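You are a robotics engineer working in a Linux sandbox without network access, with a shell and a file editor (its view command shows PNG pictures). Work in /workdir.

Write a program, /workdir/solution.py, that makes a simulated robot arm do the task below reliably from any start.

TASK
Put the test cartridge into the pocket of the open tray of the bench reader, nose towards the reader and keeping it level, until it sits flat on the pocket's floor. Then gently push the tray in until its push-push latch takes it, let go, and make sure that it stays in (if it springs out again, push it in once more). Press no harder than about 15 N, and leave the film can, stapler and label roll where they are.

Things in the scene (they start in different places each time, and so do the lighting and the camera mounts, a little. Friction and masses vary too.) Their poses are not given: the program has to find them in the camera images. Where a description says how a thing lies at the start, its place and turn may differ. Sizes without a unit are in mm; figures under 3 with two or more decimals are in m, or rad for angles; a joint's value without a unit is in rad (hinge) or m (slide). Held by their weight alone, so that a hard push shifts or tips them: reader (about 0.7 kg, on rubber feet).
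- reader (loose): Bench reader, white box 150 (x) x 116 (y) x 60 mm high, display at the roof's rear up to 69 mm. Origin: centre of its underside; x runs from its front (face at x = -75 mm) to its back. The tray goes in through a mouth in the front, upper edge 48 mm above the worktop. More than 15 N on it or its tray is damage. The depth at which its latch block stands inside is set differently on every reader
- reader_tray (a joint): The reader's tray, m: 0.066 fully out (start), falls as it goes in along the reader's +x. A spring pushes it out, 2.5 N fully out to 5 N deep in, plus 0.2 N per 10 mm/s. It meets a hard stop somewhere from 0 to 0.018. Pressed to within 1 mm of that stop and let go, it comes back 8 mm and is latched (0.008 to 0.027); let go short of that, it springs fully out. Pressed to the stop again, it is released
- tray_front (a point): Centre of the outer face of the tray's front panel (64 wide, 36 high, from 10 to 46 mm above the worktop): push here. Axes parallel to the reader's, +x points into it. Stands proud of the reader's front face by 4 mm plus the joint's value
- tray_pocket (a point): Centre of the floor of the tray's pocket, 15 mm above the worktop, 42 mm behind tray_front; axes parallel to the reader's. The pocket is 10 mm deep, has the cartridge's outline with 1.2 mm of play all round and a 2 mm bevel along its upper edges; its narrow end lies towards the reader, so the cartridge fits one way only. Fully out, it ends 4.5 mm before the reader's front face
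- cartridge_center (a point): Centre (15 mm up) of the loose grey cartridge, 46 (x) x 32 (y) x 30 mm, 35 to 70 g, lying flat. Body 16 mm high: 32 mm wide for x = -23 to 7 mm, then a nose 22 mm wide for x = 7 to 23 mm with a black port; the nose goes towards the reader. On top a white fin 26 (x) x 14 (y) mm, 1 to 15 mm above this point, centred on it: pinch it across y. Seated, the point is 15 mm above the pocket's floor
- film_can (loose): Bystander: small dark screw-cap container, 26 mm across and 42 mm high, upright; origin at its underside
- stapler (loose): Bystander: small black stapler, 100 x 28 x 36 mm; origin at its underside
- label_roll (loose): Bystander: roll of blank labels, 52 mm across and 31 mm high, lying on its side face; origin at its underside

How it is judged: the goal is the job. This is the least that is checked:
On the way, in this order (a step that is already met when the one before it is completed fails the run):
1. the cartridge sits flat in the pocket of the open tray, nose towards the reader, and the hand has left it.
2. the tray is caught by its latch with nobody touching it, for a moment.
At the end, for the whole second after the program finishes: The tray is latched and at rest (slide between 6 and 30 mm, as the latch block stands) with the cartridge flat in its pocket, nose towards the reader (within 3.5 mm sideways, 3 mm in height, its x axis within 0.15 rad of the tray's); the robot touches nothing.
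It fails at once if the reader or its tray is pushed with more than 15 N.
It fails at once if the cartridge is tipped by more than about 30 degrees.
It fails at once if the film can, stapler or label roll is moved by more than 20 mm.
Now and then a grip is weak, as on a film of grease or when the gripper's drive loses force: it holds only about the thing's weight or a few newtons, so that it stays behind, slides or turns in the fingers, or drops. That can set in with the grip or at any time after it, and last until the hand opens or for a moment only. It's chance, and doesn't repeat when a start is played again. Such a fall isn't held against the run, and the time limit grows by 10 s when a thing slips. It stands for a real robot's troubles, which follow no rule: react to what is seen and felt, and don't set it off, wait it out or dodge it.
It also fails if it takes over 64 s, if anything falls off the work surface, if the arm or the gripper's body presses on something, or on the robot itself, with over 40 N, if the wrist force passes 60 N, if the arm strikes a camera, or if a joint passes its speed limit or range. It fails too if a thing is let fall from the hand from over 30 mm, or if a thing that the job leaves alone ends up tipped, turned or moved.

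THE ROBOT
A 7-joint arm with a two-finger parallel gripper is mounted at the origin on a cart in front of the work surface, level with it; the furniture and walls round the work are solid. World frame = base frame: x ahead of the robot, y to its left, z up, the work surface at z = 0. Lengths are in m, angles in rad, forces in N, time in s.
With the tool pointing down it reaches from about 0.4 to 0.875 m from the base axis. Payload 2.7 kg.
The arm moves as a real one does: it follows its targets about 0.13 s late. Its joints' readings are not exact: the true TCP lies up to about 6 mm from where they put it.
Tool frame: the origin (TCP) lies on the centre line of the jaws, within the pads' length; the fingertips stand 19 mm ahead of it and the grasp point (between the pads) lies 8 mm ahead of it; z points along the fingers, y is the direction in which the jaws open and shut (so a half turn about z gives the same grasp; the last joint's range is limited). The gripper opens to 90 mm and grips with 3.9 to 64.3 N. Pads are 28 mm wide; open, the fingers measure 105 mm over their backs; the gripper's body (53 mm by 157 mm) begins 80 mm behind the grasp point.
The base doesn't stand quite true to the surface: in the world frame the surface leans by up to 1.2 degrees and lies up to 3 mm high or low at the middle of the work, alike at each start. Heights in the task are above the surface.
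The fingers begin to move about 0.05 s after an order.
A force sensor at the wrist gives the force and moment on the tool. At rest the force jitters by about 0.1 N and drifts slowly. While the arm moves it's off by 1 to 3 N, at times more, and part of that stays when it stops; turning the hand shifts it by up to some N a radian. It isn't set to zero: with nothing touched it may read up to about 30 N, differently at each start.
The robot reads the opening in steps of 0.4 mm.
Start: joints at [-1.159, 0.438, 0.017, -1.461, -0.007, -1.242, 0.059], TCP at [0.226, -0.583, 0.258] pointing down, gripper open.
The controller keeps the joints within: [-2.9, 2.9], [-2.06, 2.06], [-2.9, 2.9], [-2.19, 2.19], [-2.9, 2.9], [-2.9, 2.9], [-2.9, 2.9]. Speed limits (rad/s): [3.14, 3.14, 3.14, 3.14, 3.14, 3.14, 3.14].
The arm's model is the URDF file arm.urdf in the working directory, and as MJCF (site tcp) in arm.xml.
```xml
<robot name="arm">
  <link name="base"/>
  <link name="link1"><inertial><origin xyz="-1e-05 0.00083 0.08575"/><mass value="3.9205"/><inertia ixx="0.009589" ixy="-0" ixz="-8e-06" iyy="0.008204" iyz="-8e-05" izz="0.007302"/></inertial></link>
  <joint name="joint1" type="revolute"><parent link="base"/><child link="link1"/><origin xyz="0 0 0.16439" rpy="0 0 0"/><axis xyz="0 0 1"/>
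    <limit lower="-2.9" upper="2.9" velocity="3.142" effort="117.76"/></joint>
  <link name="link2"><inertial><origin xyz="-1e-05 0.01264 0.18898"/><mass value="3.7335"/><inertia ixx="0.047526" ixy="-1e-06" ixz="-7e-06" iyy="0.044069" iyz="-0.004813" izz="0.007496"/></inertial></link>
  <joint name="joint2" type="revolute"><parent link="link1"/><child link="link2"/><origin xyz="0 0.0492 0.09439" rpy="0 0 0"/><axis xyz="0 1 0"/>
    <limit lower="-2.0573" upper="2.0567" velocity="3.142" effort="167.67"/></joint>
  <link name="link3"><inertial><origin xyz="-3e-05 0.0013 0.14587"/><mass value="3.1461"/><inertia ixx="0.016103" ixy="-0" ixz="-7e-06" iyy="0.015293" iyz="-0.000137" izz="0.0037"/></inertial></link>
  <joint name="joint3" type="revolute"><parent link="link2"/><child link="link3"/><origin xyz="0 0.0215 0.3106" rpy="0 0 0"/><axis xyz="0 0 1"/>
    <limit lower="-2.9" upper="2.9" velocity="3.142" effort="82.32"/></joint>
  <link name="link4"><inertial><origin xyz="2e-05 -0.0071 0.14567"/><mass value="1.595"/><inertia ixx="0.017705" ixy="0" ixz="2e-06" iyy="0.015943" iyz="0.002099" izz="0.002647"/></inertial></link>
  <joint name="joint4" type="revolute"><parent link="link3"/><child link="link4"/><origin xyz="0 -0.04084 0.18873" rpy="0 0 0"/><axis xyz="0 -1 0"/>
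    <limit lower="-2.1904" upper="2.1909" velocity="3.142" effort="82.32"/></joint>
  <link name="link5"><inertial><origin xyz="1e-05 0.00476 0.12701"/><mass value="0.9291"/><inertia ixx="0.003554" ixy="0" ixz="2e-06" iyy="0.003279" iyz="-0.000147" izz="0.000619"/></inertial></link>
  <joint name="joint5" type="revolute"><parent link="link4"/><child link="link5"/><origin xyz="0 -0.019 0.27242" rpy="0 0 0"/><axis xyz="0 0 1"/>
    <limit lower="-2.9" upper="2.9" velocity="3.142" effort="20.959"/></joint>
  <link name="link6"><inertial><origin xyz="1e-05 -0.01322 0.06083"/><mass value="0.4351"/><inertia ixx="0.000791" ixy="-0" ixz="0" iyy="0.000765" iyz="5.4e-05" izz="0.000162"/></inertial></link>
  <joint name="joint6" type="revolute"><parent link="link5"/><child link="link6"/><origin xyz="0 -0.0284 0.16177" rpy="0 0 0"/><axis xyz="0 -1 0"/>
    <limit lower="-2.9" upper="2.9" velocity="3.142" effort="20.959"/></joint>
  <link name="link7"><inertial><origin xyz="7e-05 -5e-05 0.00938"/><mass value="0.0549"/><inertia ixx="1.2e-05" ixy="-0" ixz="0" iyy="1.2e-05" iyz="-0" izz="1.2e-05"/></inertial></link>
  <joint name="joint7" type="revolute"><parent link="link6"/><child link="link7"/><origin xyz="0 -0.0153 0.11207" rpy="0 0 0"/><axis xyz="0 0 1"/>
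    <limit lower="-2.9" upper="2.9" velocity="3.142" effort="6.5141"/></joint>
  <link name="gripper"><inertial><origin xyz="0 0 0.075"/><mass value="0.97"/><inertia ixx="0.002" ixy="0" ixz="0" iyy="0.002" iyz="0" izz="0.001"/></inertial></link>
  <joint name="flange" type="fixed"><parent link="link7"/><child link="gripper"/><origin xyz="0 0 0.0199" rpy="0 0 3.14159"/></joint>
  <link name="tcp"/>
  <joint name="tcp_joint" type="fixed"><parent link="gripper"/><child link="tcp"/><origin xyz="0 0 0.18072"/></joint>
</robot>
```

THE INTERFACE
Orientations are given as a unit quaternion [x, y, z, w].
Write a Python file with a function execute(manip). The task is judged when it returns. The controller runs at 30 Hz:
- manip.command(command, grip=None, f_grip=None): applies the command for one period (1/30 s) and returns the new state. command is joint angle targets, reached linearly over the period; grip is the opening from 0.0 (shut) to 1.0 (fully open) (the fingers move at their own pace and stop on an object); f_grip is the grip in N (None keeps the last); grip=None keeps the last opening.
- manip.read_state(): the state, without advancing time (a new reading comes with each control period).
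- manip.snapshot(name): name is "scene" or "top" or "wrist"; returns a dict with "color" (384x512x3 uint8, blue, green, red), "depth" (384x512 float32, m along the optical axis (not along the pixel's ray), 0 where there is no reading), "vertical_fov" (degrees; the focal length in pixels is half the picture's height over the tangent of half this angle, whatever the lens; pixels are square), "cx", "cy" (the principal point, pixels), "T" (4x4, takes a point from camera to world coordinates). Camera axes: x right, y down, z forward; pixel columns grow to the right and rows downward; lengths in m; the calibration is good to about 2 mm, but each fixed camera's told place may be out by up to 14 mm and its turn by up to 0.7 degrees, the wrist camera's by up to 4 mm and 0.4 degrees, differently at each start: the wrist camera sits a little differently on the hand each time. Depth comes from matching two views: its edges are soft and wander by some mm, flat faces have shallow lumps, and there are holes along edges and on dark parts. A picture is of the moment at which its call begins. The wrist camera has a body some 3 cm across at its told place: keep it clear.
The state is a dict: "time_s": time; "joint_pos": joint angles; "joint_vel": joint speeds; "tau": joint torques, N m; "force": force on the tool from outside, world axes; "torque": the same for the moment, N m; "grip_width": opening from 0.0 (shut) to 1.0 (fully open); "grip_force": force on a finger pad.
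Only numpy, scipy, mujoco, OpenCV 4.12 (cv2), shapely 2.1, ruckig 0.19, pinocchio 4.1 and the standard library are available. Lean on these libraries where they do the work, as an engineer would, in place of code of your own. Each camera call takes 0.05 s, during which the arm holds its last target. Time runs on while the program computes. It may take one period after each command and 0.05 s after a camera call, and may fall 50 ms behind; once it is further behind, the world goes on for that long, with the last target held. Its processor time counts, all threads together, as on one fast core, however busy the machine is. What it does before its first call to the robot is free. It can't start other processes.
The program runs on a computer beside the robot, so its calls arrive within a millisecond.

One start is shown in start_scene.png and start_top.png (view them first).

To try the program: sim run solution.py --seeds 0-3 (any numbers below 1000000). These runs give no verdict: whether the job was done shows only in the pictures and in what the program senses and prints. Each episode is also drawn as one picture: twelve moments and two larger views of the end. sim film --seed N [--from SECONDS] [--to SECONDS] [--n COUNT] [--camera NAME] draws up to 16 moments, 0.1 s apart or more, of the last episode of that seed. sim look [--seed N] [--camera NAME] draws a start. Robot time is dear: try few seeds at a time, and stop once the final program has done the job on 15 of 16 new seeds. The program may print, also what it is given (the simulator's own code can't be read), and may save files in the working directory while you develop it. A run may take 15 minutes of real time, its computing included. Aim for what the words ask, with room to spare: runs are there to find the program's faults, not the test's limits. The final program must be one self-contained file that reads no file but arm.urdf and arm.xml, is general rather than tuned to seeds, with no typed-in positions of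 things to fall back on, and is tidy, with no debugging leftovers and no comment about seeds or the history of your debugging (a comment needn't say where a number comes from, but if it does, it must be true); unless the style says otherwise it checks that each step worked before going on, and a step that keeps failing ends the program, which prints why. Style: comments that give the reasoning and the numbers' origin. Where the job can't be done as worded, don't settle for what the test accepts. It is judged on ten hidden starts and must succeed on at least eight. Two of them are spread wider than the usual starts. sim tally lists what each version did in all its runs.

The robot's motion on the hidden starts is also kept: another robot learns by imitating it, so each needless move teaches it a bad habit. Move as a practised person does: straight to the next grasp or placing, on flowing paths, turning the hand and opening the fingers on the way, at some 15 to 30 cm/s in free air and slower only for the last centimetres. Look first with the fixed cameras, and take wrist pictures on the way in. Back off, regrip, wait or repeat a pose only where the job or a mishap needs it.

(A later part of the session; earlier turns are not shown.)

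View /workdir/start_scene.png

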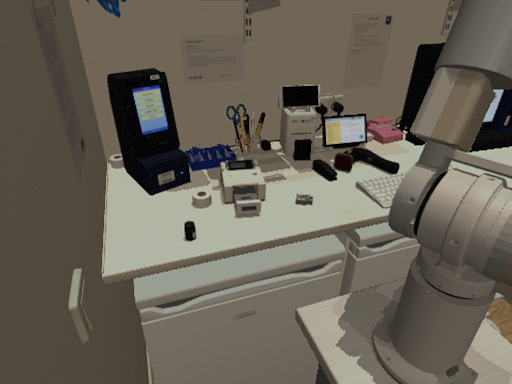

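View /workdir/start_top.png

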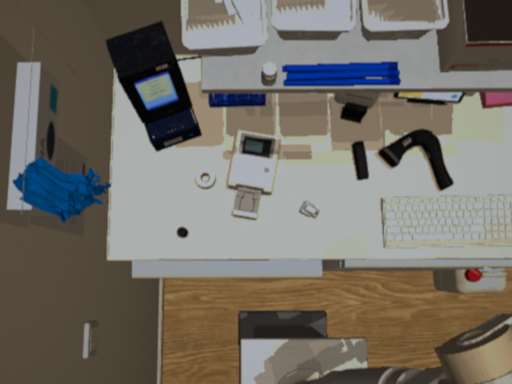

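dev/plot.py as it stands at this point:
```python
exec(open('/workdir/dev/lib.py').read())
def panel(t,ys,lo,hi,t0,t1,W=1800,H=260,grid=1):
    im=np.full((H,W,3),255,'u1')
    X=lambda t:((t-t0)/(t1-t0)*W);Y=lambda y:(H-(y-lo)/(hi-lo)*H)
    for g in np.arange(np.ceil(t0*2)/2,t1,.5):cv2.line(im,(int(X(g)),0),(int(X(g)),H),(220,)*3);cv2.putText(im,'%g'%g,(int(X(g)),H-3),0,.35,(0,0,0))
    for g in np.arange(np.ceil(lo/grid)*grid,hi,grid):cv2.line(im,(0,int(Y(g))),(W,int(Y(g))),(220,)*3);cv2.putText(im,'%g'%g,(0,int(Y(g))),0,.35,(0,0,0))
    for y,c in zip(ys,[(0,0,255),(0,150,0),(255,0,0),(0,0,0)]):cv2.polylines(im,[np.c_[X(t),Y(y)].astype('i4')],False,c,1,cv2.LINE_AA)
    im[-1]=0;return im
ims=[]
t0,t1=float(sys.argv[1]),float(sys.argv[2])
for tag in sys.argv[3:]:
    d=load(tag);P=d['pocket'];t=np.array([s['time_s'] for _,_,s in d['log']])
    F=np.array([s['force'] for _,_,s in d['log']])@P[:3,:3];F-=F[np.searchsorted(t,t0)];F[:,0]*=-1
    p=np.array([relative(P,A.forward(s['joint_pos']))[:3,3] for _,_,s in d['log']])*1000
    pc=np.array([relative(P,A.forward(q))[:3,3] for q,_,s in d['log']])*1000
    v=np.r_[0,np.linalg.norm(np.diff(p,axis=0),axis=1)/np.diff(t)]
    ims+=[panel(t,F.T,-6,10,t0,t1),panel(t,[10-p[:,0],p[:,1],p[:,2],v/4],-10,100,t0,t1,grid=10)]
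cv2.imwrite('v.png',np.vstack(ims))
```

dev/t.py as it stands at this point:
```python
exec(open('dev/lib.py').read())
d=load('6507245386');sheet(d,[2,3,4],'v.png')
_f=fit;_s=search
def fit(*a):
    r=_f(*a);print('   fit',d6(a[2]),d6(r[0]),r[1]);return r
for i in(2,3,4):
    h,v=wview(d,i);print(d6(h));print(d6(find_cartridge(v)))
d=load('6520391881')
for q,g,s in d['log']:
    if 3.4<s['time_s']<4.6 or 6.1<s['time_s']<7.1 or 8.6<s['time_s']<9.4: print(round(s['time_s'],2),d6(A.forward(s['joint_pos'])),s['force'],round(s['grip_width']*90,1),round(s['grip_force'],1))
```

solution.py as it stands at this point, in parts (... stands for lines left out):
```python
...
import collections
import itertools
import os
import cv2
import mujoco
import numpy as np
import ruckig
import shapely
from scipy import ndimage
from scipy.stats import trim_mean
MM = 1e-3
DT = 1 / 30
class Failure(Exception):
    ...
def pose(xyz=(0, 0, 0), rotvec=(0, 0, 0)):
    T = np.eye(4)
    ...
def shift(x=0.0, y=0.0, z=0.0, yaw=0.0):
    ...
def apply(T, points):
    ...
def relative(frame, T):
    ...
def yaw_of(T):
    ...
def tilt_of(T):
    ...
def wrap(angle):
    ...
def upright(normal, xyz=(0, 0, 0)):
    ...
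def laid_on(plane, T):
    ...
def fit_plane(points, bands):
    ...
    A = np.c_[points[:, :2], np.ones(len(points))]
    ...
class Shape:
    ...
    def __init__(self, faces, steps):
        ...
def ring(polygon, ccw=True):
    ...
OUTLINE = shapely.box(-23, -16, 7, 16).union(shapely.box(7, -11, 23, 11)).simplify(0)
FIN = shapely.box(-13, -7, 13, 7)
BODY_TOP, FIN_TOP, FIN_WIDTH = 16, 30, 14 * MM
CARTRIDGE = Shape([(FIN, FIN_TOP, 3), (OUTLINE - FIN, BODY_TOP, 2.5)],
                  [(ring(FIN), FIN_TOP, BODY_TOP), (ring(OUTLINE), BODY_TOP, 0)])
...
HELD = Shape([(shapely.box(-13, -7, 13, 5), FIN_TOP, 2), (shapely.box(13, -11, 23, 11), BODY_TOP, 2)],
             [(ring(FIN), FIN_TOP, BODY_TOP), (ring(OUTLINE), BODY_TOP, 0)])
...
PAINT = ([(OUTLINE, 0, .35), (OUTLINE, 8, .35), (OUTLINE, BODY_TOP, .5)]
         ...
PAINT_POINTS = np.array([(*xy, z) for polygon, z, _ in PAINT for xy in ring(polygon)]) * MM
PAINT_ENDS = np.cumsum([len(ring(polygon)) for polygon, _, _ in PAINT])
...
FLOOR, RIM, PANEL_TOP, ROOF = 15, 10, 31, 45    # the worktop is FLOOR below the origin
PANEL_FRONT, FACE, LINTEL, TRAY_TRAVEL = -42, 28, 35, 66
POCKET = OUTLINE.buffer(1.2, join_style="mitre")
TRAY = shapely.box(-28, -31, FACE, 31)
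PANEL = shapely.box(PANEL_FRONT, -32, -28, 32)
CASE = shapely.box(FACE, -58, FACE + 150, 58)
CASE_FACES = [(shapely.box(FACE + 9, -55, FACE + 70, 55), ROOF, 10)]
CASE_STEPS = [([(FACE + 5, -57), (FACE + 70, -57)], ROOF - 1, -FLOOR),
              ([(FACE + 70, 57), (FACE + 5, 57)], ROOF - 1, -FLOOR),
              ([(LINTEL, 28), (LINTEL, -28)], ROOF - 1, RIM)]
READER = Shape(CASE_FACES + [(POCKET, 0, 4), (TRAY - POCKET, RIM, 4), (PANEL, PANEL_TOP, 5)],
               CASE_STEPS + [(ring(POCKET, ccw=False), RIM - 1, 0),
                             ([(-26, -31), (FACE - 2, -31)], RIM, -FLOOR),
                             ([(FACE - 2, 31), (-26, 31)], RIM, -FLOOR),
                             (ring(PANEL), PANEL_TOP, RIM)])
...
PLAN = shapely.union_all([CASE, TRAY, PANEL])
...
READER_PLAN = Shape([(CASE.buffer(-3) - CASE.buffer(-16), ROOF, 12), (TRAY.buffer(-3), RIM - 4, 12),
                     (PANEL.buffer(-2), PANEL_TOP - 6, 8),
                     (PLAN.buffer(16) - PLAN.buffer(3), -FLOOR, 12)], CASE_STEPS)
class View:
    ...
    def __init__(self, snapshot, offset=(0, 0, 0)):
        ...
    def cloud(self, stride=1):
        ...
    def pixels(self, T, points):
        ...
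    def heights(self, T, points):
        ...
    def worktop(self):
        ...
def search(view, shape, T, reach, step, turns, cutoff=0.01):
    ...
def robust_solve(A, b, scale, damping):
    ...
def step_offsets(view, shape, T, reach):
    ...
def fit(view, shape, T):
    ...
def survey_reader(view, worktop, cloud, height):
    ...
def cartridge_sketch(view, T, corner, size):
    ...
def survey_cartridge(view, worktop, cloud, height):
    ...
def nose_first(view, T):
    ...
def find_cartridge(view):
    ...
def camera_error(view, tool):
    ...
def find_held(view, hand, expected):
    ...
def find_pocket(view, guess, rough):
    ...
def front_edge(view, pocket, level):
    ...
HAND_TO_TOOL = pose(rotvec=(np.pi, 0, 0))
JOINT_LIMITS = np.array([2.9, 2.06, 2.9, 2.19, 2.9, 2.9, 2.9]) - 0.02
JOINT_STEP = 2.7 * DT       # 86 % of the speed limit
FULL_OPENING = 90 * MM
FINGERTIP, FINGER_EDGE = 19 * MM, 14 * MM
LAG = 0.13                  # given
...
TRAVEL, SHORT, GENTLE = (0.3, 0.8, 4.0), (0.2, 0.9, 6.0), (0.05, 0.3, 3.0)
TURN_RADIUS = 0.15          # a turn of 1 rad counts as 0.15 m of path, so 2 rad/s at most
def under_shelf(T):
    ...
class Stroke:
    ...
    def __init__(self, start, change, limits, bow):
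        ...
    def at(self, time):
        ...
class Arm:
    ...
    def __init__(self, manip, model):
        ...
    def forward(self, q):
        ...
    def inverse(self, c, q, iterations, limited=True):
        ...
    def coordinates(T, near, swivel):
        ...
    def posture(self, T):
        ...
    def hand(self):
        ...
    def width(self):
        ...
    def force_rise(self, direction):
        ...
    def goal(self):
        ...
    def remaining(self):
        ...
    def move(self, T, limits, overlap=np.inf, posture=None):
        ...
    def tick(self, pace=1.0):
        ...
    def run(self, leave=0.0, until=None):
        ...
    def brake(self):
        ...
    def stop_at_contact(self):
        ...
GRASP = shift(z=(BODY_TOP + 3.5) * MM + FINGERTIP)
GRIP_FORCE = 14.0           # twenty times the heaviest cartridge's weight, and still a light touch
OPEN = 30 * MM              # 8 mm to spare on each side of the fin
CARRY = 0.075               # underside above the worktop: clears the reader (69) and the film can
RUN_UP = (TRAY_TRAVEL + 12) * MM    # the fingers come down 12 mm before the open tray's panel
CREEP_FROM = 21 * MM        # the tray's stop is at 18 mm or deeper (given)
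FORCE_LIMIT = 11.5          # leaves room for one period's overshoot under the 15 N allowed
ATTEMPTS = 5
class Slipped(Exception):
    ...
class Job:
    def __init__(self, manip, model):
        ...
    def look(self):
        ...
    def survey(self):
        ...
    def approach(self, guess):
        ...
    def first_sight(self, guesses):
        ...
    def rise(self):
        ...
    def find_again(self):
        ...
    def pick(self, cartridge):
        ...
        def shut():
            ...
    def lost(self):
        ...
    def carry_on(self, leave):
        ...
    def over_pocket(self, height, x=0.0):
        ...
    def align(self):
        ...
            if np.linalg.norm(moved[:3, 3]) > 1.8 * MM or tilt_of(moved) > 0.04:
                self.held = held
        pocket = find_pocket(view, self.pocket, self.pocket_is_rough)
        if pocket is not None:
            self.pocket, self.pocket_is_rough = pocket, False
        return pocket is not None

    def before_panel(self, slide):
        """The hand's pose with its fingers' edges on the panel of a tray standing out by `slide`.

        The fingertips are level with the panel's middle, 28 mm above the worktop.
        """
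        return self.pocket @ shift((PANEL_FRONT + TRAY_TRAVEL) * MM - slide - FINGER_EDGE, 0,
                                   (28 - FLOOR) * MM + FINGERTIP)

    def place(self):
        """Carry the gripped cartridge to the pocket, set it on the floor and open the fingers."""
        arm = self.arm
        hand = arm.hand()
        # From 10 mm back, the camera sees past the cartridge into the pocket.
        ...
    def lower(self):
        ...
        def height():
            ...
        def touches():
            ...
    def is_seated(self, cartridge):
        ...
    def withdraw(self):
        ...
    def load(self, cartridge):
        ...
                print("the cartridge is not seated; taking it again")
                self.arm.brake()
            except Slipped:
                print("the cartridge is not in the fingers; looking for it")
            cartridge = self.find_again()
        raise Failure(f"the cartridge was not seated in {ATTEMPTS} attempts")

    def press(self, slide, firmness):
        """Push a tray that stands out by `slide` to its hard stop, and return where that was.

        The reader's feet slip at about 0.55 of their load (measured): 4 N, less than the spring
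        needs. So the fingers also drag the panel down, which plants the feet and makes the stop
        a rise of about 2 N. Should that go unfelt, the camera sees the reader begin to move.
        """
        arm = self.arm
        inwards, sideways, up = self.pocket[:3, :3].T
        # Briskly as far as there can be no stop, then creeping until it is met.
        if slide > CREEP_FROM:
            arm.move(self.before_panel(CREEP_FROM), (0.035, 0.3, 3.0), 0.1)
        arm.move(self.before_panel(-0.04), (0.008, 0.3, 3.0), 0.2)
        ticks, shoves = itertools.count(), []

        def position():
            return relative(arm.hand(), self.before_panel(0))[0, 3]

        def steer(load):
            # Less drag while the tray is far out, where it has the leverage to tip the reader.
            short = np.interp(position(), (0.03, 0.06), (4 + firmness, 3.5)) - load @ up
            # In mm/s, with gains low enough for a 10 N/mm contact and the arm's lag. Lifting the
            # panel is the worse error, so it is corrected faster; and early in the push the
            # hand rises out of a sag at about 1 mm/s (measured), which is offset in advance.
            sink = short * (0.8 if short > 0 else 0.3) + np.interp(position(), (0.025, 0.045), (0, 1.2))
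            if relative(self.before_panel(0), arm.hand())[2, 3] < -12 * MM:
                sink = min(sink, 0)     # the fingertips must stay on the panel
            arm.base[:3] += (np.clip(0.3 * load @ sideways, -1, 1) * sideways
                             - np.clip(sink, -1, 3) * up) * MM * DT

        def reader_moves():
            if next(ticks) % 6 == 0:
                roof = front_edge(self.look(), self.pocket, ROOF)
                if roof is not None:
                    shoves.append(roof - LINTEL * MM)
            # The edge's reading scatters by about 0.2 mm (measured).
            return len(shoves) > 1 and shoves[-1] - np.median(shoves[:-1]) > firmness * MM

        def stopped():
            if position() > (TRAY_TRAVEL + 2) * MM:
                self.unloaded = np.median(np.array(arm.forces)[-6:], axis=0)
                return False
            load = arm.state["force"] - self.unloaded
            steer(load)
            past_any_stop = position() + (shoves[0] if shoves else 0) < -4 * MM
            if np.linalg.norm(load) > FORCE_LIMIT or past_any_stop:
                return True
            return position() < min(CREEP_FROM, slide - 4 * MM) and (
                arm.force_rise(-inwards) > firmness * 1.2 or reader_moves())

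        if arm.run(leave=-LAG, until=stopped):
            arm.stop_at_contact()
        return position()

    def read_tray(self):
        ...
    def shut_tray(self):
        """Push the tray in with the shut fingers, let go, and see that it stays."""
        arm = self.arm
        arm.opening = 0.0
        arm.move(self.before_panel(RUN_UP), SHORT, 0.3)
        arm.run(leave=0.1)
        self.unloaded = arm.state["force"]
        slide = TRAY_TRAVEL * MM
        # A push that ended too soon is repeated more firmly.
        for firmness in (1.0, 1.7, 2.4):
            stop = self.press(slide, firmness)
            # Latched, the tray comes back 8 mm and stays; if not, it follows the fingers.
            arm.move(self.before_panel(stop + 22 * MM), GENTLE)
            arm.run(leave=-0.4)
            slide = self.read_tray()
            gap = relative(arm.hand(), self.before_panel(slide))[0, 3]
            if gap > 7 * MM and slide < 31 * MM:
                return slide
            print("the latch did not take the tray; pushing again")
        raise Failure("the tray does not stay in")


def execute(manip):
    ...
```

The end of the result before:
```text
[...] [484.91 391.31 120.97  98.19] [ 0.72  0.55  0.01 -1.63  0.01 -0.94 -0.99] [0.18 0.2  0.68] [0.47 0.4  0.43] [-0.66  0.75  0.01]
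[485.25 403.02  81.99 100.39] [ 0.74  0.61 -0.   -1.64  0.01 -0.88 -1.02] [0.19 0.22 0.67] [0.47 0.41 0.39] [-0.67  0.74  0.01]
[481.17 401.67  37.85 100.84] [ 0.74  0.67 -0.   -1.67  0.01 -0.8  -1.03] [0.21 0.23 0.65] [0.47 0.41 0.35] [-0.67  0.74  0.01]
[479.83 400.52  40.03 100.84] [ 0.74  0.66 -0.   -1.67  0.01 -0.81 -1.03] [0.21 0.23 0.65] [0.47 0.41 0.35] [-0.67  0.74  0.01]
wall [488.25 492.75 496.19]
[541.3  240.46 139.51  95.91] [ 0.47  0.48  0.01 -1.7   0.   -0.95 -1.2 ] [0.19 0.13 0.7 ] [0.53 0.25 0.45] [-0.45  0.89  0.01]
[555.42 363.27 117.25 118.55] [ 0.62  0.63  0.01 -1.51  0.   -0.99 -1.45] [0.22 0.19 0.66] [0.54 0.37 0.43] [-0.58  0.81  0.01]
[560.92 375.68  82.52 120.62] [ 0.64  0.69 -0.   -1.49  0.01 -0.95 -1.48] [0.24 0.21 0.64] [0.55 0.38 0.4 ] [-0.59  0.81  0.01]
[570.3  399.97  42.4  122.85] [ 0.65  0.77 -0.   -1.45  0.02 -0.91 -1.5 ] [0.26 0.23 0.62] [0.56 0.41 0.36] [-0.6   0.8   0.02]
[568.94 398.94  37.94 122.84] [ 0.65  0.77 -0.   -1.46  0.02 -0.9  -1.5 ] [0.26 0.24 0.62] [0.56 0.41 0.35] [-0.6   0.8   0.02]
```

```bash
cd /workdir; python3 - <<'E'
s=open('dev/p2.py').read()
s=s.replace('''    def before_panel(self, slide):''','''    def before_panel(self, slide, lean=0.0):''')
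s=s.replace('''28 mm above the worktop.
        """
        return self.pocket @ shift((PANEL_FRONT + TRAY_TRAVEL) * MM - slide - FINGER_EDGE, 0,
                                   (28 - FLOOR) * MM + FINGERTIP)
''','''28 mm above the worktop, which puts the
        TCP level with its top edge. The hand may lean over the reader about that edge.
        """
        edge = ((PANEL_FRONT + TRAY_TRAVEL) * MM - slide, 0, (28 - FLOOR) * MM + FINGERTIP)
        return self.pocket @ pose(edge, (0, lean, 0)) @ shift(x=-FINGER_EDGE)

    def fingers_at(self):
        """Where the fingers' edges are: as a value of the tray's joint, and their height error."""
        x, _, z = (relative(self.before_panel(0), self.arm.hand()) @ shift(x=FINGER_EDGE))[:3, 3]
        return FINGER_EDGE - x, z
''')
s=s.replace("def press(self, slide, firmness):","def press(self, slide, firmness, drag, lean):")
s=s.replace("""        if slide > CREEP_FROM:
            arm.move(self.before_panel(CREEP_FROM), (0.035, 0.3, 3.0), 0.1)
        arm.move(self.before_panel(-0.04), (""","""        arm.move(self.before_panel(min(CREEP_FROM, slide), lean), (0.035, 0.3, 3.0), 0.1)
        arm.move(self.before_panel(-0.04, lean), (""")
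s=s.replace("return relative(arm.hand(), self.before_panel(0))[0, 3]","return self.fingers_at()[0]")
s=s.replace("(4 + firmness, 3.5)","(drag, 3.5)").replace("relative(self.before_panel(0), arm.hand())[2, 3] < -12 * MM","self.fingers_at()[1] < -12 * MM")
s=s.replace("""        # A push that ended too soon is repeated more firmly.
        for firmness in (1.0, 1.7, 2.4):
            stop = self.press(slide, firmness)""","""        # A push that ended too soon is repeated with higher thresholds and more drag. Leaning
        # the fingers over the panel's edge gives more drag than their friction alone can.
        for firmness, drag, lean in ((1.0, 5.0, 0.0), (1.6, 6.5, 0.15), (2.4, 7.0, 0.15)):
            stop = self.press(slide, firmness, drag, lean)""")
s=s.replace("arm.move(self.before_panel(stop + 22 * MM), GENTLE)","arm.move(self.before_panel(stop + 22 * MM, lean), GENTLE)")
s=s.replace("""            gap = relative(arm.hand(), self.before_panel(slide))[0, 3]
            if gap > 7""","""            if self.fingers_at()[0] - slide > 7""")
open('dev/p2.py','w').write(s)
E
cat > dev/inj.py <<'E'

_cmd=_M.command
_st=dict(n=0,done=False,k=0)
def _command(s,q,g=None,f=None):
    j=getattr(s,'job',None)
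    if j is not None and j.held is not None and not _st['done'] and g==0:
        if _st['k']==0: s.snaps.append(('scene',s.m.read_state(),s.m.snapshot('scene')));_st['k']=1
        l=relative(j.pocket,j.arm.hand()@j.held)[:3,3]
        if TRIG(l) or _st['n']:
            _st['n']+=1
            if _st['n']<=4: g=0.24
            else: _st['done']=True
            if _st['n']==1: print('INJECT',np.round(l*1000))
    return _cmd(s,q,g,f)
_M.command=_command
_fr=Arm.force_rise
def _rise(self,d):
    if EARLY and not _st.get('e') and self.opening==0 and self.width()<0.003: _st['e']=1;return 9
    return _fr(self,d)
Arm.force_rise=_rise
E
cat > dev/inj.sh <<'E'
cd /workdir; cat dev/p1.py dev/p2.py > solution.py; (cat solution.py dev/wrap.py dev/inj.py; echo "TRIG=lambda l:$2"; echo "EARLY=$3") > devinj$1.py; sim run devinj$1.py --seeds $1
E
sh dev/inj.sh 114 "np.hypot(l[0],l[1])<0.2 and l[2]>.04" True; sh dev/inj.sh 11 "np.hypot(l[0],l[1])<0.02" True;  sh dev/inj.sh 111 "np.hypot(l[0],l[1])<0.006 and l[2]<.045" True
```

```text
seed 114: ran (13.37 s, 0.08 s of it while the program computed)
  peaks (forces smoothed over 0.04 s; joint_speed as a share of its limit): {'wrist_N': 1.72, 'joint_speed': 0.49}
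  printed:
    0.00-0.18 survey (array([-1.2, -0.9,  3.2]), [554.2, 380.1, 4.5, 120.0, 0.1, -0.4], [479.4, 69.0, 17.5, 4.4, 0.1, -0.4])
    0.18-4.30 approach [568.5, 399.4, -0.5, 122.7, 0.1, -1.1]
    4.30-5.53 pick ([0.1, 0.0, -38.5, 0.0, 0.0, 0.0], 14.1)
    INJECT [ 54. 183.  61.]
    the cartridge is not in the fingers; looking for it
    stopped: the cartridge is lost, or does not lie fin up
    log 7248372256
seed 114 drawn, picture: /workdir/pics/film_27_114.png
1 run
seed 11: stopped at 4.52 s: the arm or the gripper's body pressed on something with over 40 N (arm wrist1 on wall_shaft_c0) (4.52 s, 0.27 s of it while the program computed)
  peaks (forces smoothed over 0.04 s; joint_speed as a share of its limit): {'wrist_N': 2.25, 'joint_speed': 0.29}
  printed:
    0.00-0.37 survey (array([-3. ,  0.5,  1.8]), [505.6, 417.5, -9.0, -160.0, 0.4, -0.6], [410.8, 223.2, 4.6, -14.0, 0.4, -0.6])
    log 7263721932
seed 11 drawn, picture: /workdir/pics/film_28_11.png
1 run
seed 111: ran (19.89 s, 0.19 s of it while the program computed)
  peaks (forces smoothed over 0.04 s; joint_speed as a share of its limit): {'wrist_N': 12.15, 'joint_speed': 0.26}
  printed:
    0.00-0.29 survey (array([-1.1, -0.3,  0.4]), [411.1, 203.6, -12.6, 10.0, 0.1, -0.4], [518.9, -78.9, 0.3, 4.1, 0.1, -0.4])
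    0.29-3.74 approach [407.3, 221.5, -2.1, 12.7, -0.3, -1.0]
    3.74-4.81 pick ([-1.9, 0.0, -38.9, 0.0, 0.0, 0.0], 14.1)
    6.59-6.64 align ([-1.9, 0.0, -38.9, 0.0, 0.0, 0.0], [518.9, -55.8, 8.0, 4.9, -0.3, -1.0], True)
    INJECT [-1. -1. 44.]
    7.24-7.29 align ([-1.9, 0.0, -38.9, 0.0, 0.0, 0.0], [519.1, -55.9, 8.0, 4.4, -0.3, -1.0], True)
    7.36-7.41 align ([-3.7, 4.5, -48.3, 0.0, -25.2, 0.0], [519.0, -56.1, 7.9, 4.6, -0.3, -1.0], True)
    7.29-7.41 lower (np.False_, [0.6, 3.2, 11.3, 0.3, -25.3, -0.1])
    the cartridge caught on the pocket's edge; lifting it to aim again
    the cartridge is not in the fingers; looking for it
    7.71-8.53 find_again [519.7, -55.3, 8.0, 4.9, -0.3, -1.0]
    8.53-9.11 withdraw ([0.5, 0.2, 0.3, 1.1, -0.2, -0.7], [518.9, -55.9, 8.0, 4.5, -0.3, -1.0])
    9.54-11.44 press 21.0
    12.57-12.62 read_tray (np.float64(53.4), [529.8, -55.0, 8.1, 4.5, -0.3, -1.0])
    the latch did not take the tray; pushing again
    12.62-17.41 press -1.2
    18.54-18.59 read_tray (np.float64(24.5), [547.4, -53.6, 8.2, 4.5, -0.3, -1.0])
    done: the cartridge is seated and the tray is latched, 25 mm out
    log 7308045468
seed 111 drawn, picture: /workdir/pics/film_29_111.png
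1 run
```

```bash
cd /workdir; python3 dev/plot.py 9 19 7308045468; cat > dev/t.py <<'E'
exec(open('dev/lib.py').read())
d=load('7248372256');print([(n,st['time_s']) for n,st,_ in d['snaps']])
cv2.imwrite('v2.png',np.hstack([d['snaps'][i][2]['color'] for i in(4,5,6,7)]))
n,st,s=d['snaps'][3];A.forward(st['joint_pos']);o=A.data.xpos[6].copy();R=A.data.xmat[6].reshape(3,3).copy()
c=View(s).cloud();ok=s['depth']>0;c=c[ok];l=(c-o)@R*1000;k=(abs(l[:,0])<60)&(abs(l[:,2])<25)&(abs(l[:,1])<130)&(c[:,1]<.6)
print(np.histogram(l[k,1],np.arange(-60,131,10)))
for y in range(-40,120,10):
    kk=k&(abs(l[:,1]-y)<5)
    if kk.sum():print(y,np.percentile(l[kk,0],[5,50,95]),np.percentile(c[kk,1]*1000,[50,95]))
kw=(c[:,0]>.2)&(c[:,0]<.7)&(c[:,2]>.1)&(c[:,2]<.25)&(c[:,1]>.47);print('wall',np.percentile(c[kw,1],[10,50,90])*1000,o)
d=load('7263721932')
for q,g,st in d['log'][-6:]:
    h=A.forward(st['joint_pos']);print(d6(h)[:4],st['joint_pos'],A.data.xpos[6]*1000,A.data.xmat[6].reshape(3,3)[:,1])
E
python3 dev/t.py
```

View /workdir/v.png

View /workdir/v2.png

```text
[('wrist', 0.0), ('top', 0.05), ('wrist', 4.25), ('scene', 5.5333), ('wrist', 7.8833), ('wrist', 8.7333), ('wrist', 9.65), ('wrist', 10.7667), ('wrist', 11.8167)]
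(array([  2,   1,   8,  10,  16,  85, 106,  58,  68,  69, 143,  90,  92,  96, 106, 209, 297,  51,  57]), array([-60, -50, -40, -30, -20, -10,   0,  10,  20,  30,  40,  50,  60,  70,  80,  90, 100, 110, 120, 130]))
-40 [-19.06 -13.73 -12.39] [383.81 385.11]
-30 [-9.68 -4.09  1.71] [383.76 386.93]
-20 [-0.61  7.73 13.  ] [384.99 387.54]
-10 [12.88 18.38 22.41] [387.21 389.98]
0 [ 5.7  18.31 25.36] [395.14 404.53]
10 [-1.88 15.7  33.17] [403.22 413.9 ]
20 [ 2.05 23.31 41.17] [408.19 420.96]
30 [ 8.51 25.74 36.25] [414.17 426.25]
40 [ 3.51 27.91 38.39] [421.67 435.06]
50 [ 7.08 24.28 35.07] [431.31 441.3 ]
60 [ 9.35 24.27 27.29] [439.56 449.88]
70 [12.19 24.89 27.72] [447.3  454.27]
80 [15.04 23.99 26.66] [455.53 461.43]
90 [-54.06  23.73  27.46] [464.18 509.31]
100 [-52.13   0.89  25.71] [485.93 516.41]
110 [-45.25 -38.76 -32.56] [516.55 517.5 ]
wall [517.67 519.93 522.22] [0.56 0.41 0.35]
[ 516.28  406.07  105.67 -163.47] [ 0.65  0.62  0.09 -1.56 -0.05 -0.96 -2.68] [506.14 412.47 418.51] [-0.68  0.73  0.01]
[ 515.48  409.15  102.66 -162.57] [ 0.65  0.62  0.1  -1.55 -0.05 -0.96 -2.69] [505.91 416.09 415.5 ] [-0.69  0.73  0.01]
[ 514.94  411.58   99.12 -161.86] [ 0.65  0.63  0.1  -1.55 -0.05 -0.96 -2.7 ] [505.73 418.93 411.96] [-0.69  0.72  0.01]
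[ 514.95  413.71   95.11 -161.32] [ 0.66  0.64  0.1  -1.55 -0.06 -0.96 -2.7 ] [505.7  421.13 407.95] [-0.69  0.72  0.01]
[ 515.75  414.14   91.09 -161.06] [ 0.66  0.64  0.1  -1.55 -0.06 -0.95 -2.71] [506.4  421.67 403.93] [-0.69  0.72  0.01]
[ 516.89  414.17   87.49 -160.87] [ 0.66  0.65  0.1  -1.55 -0.06 -0.94 -2.71] [507.19 421.9  400.31] [-0.69  0.72  0.01]
```

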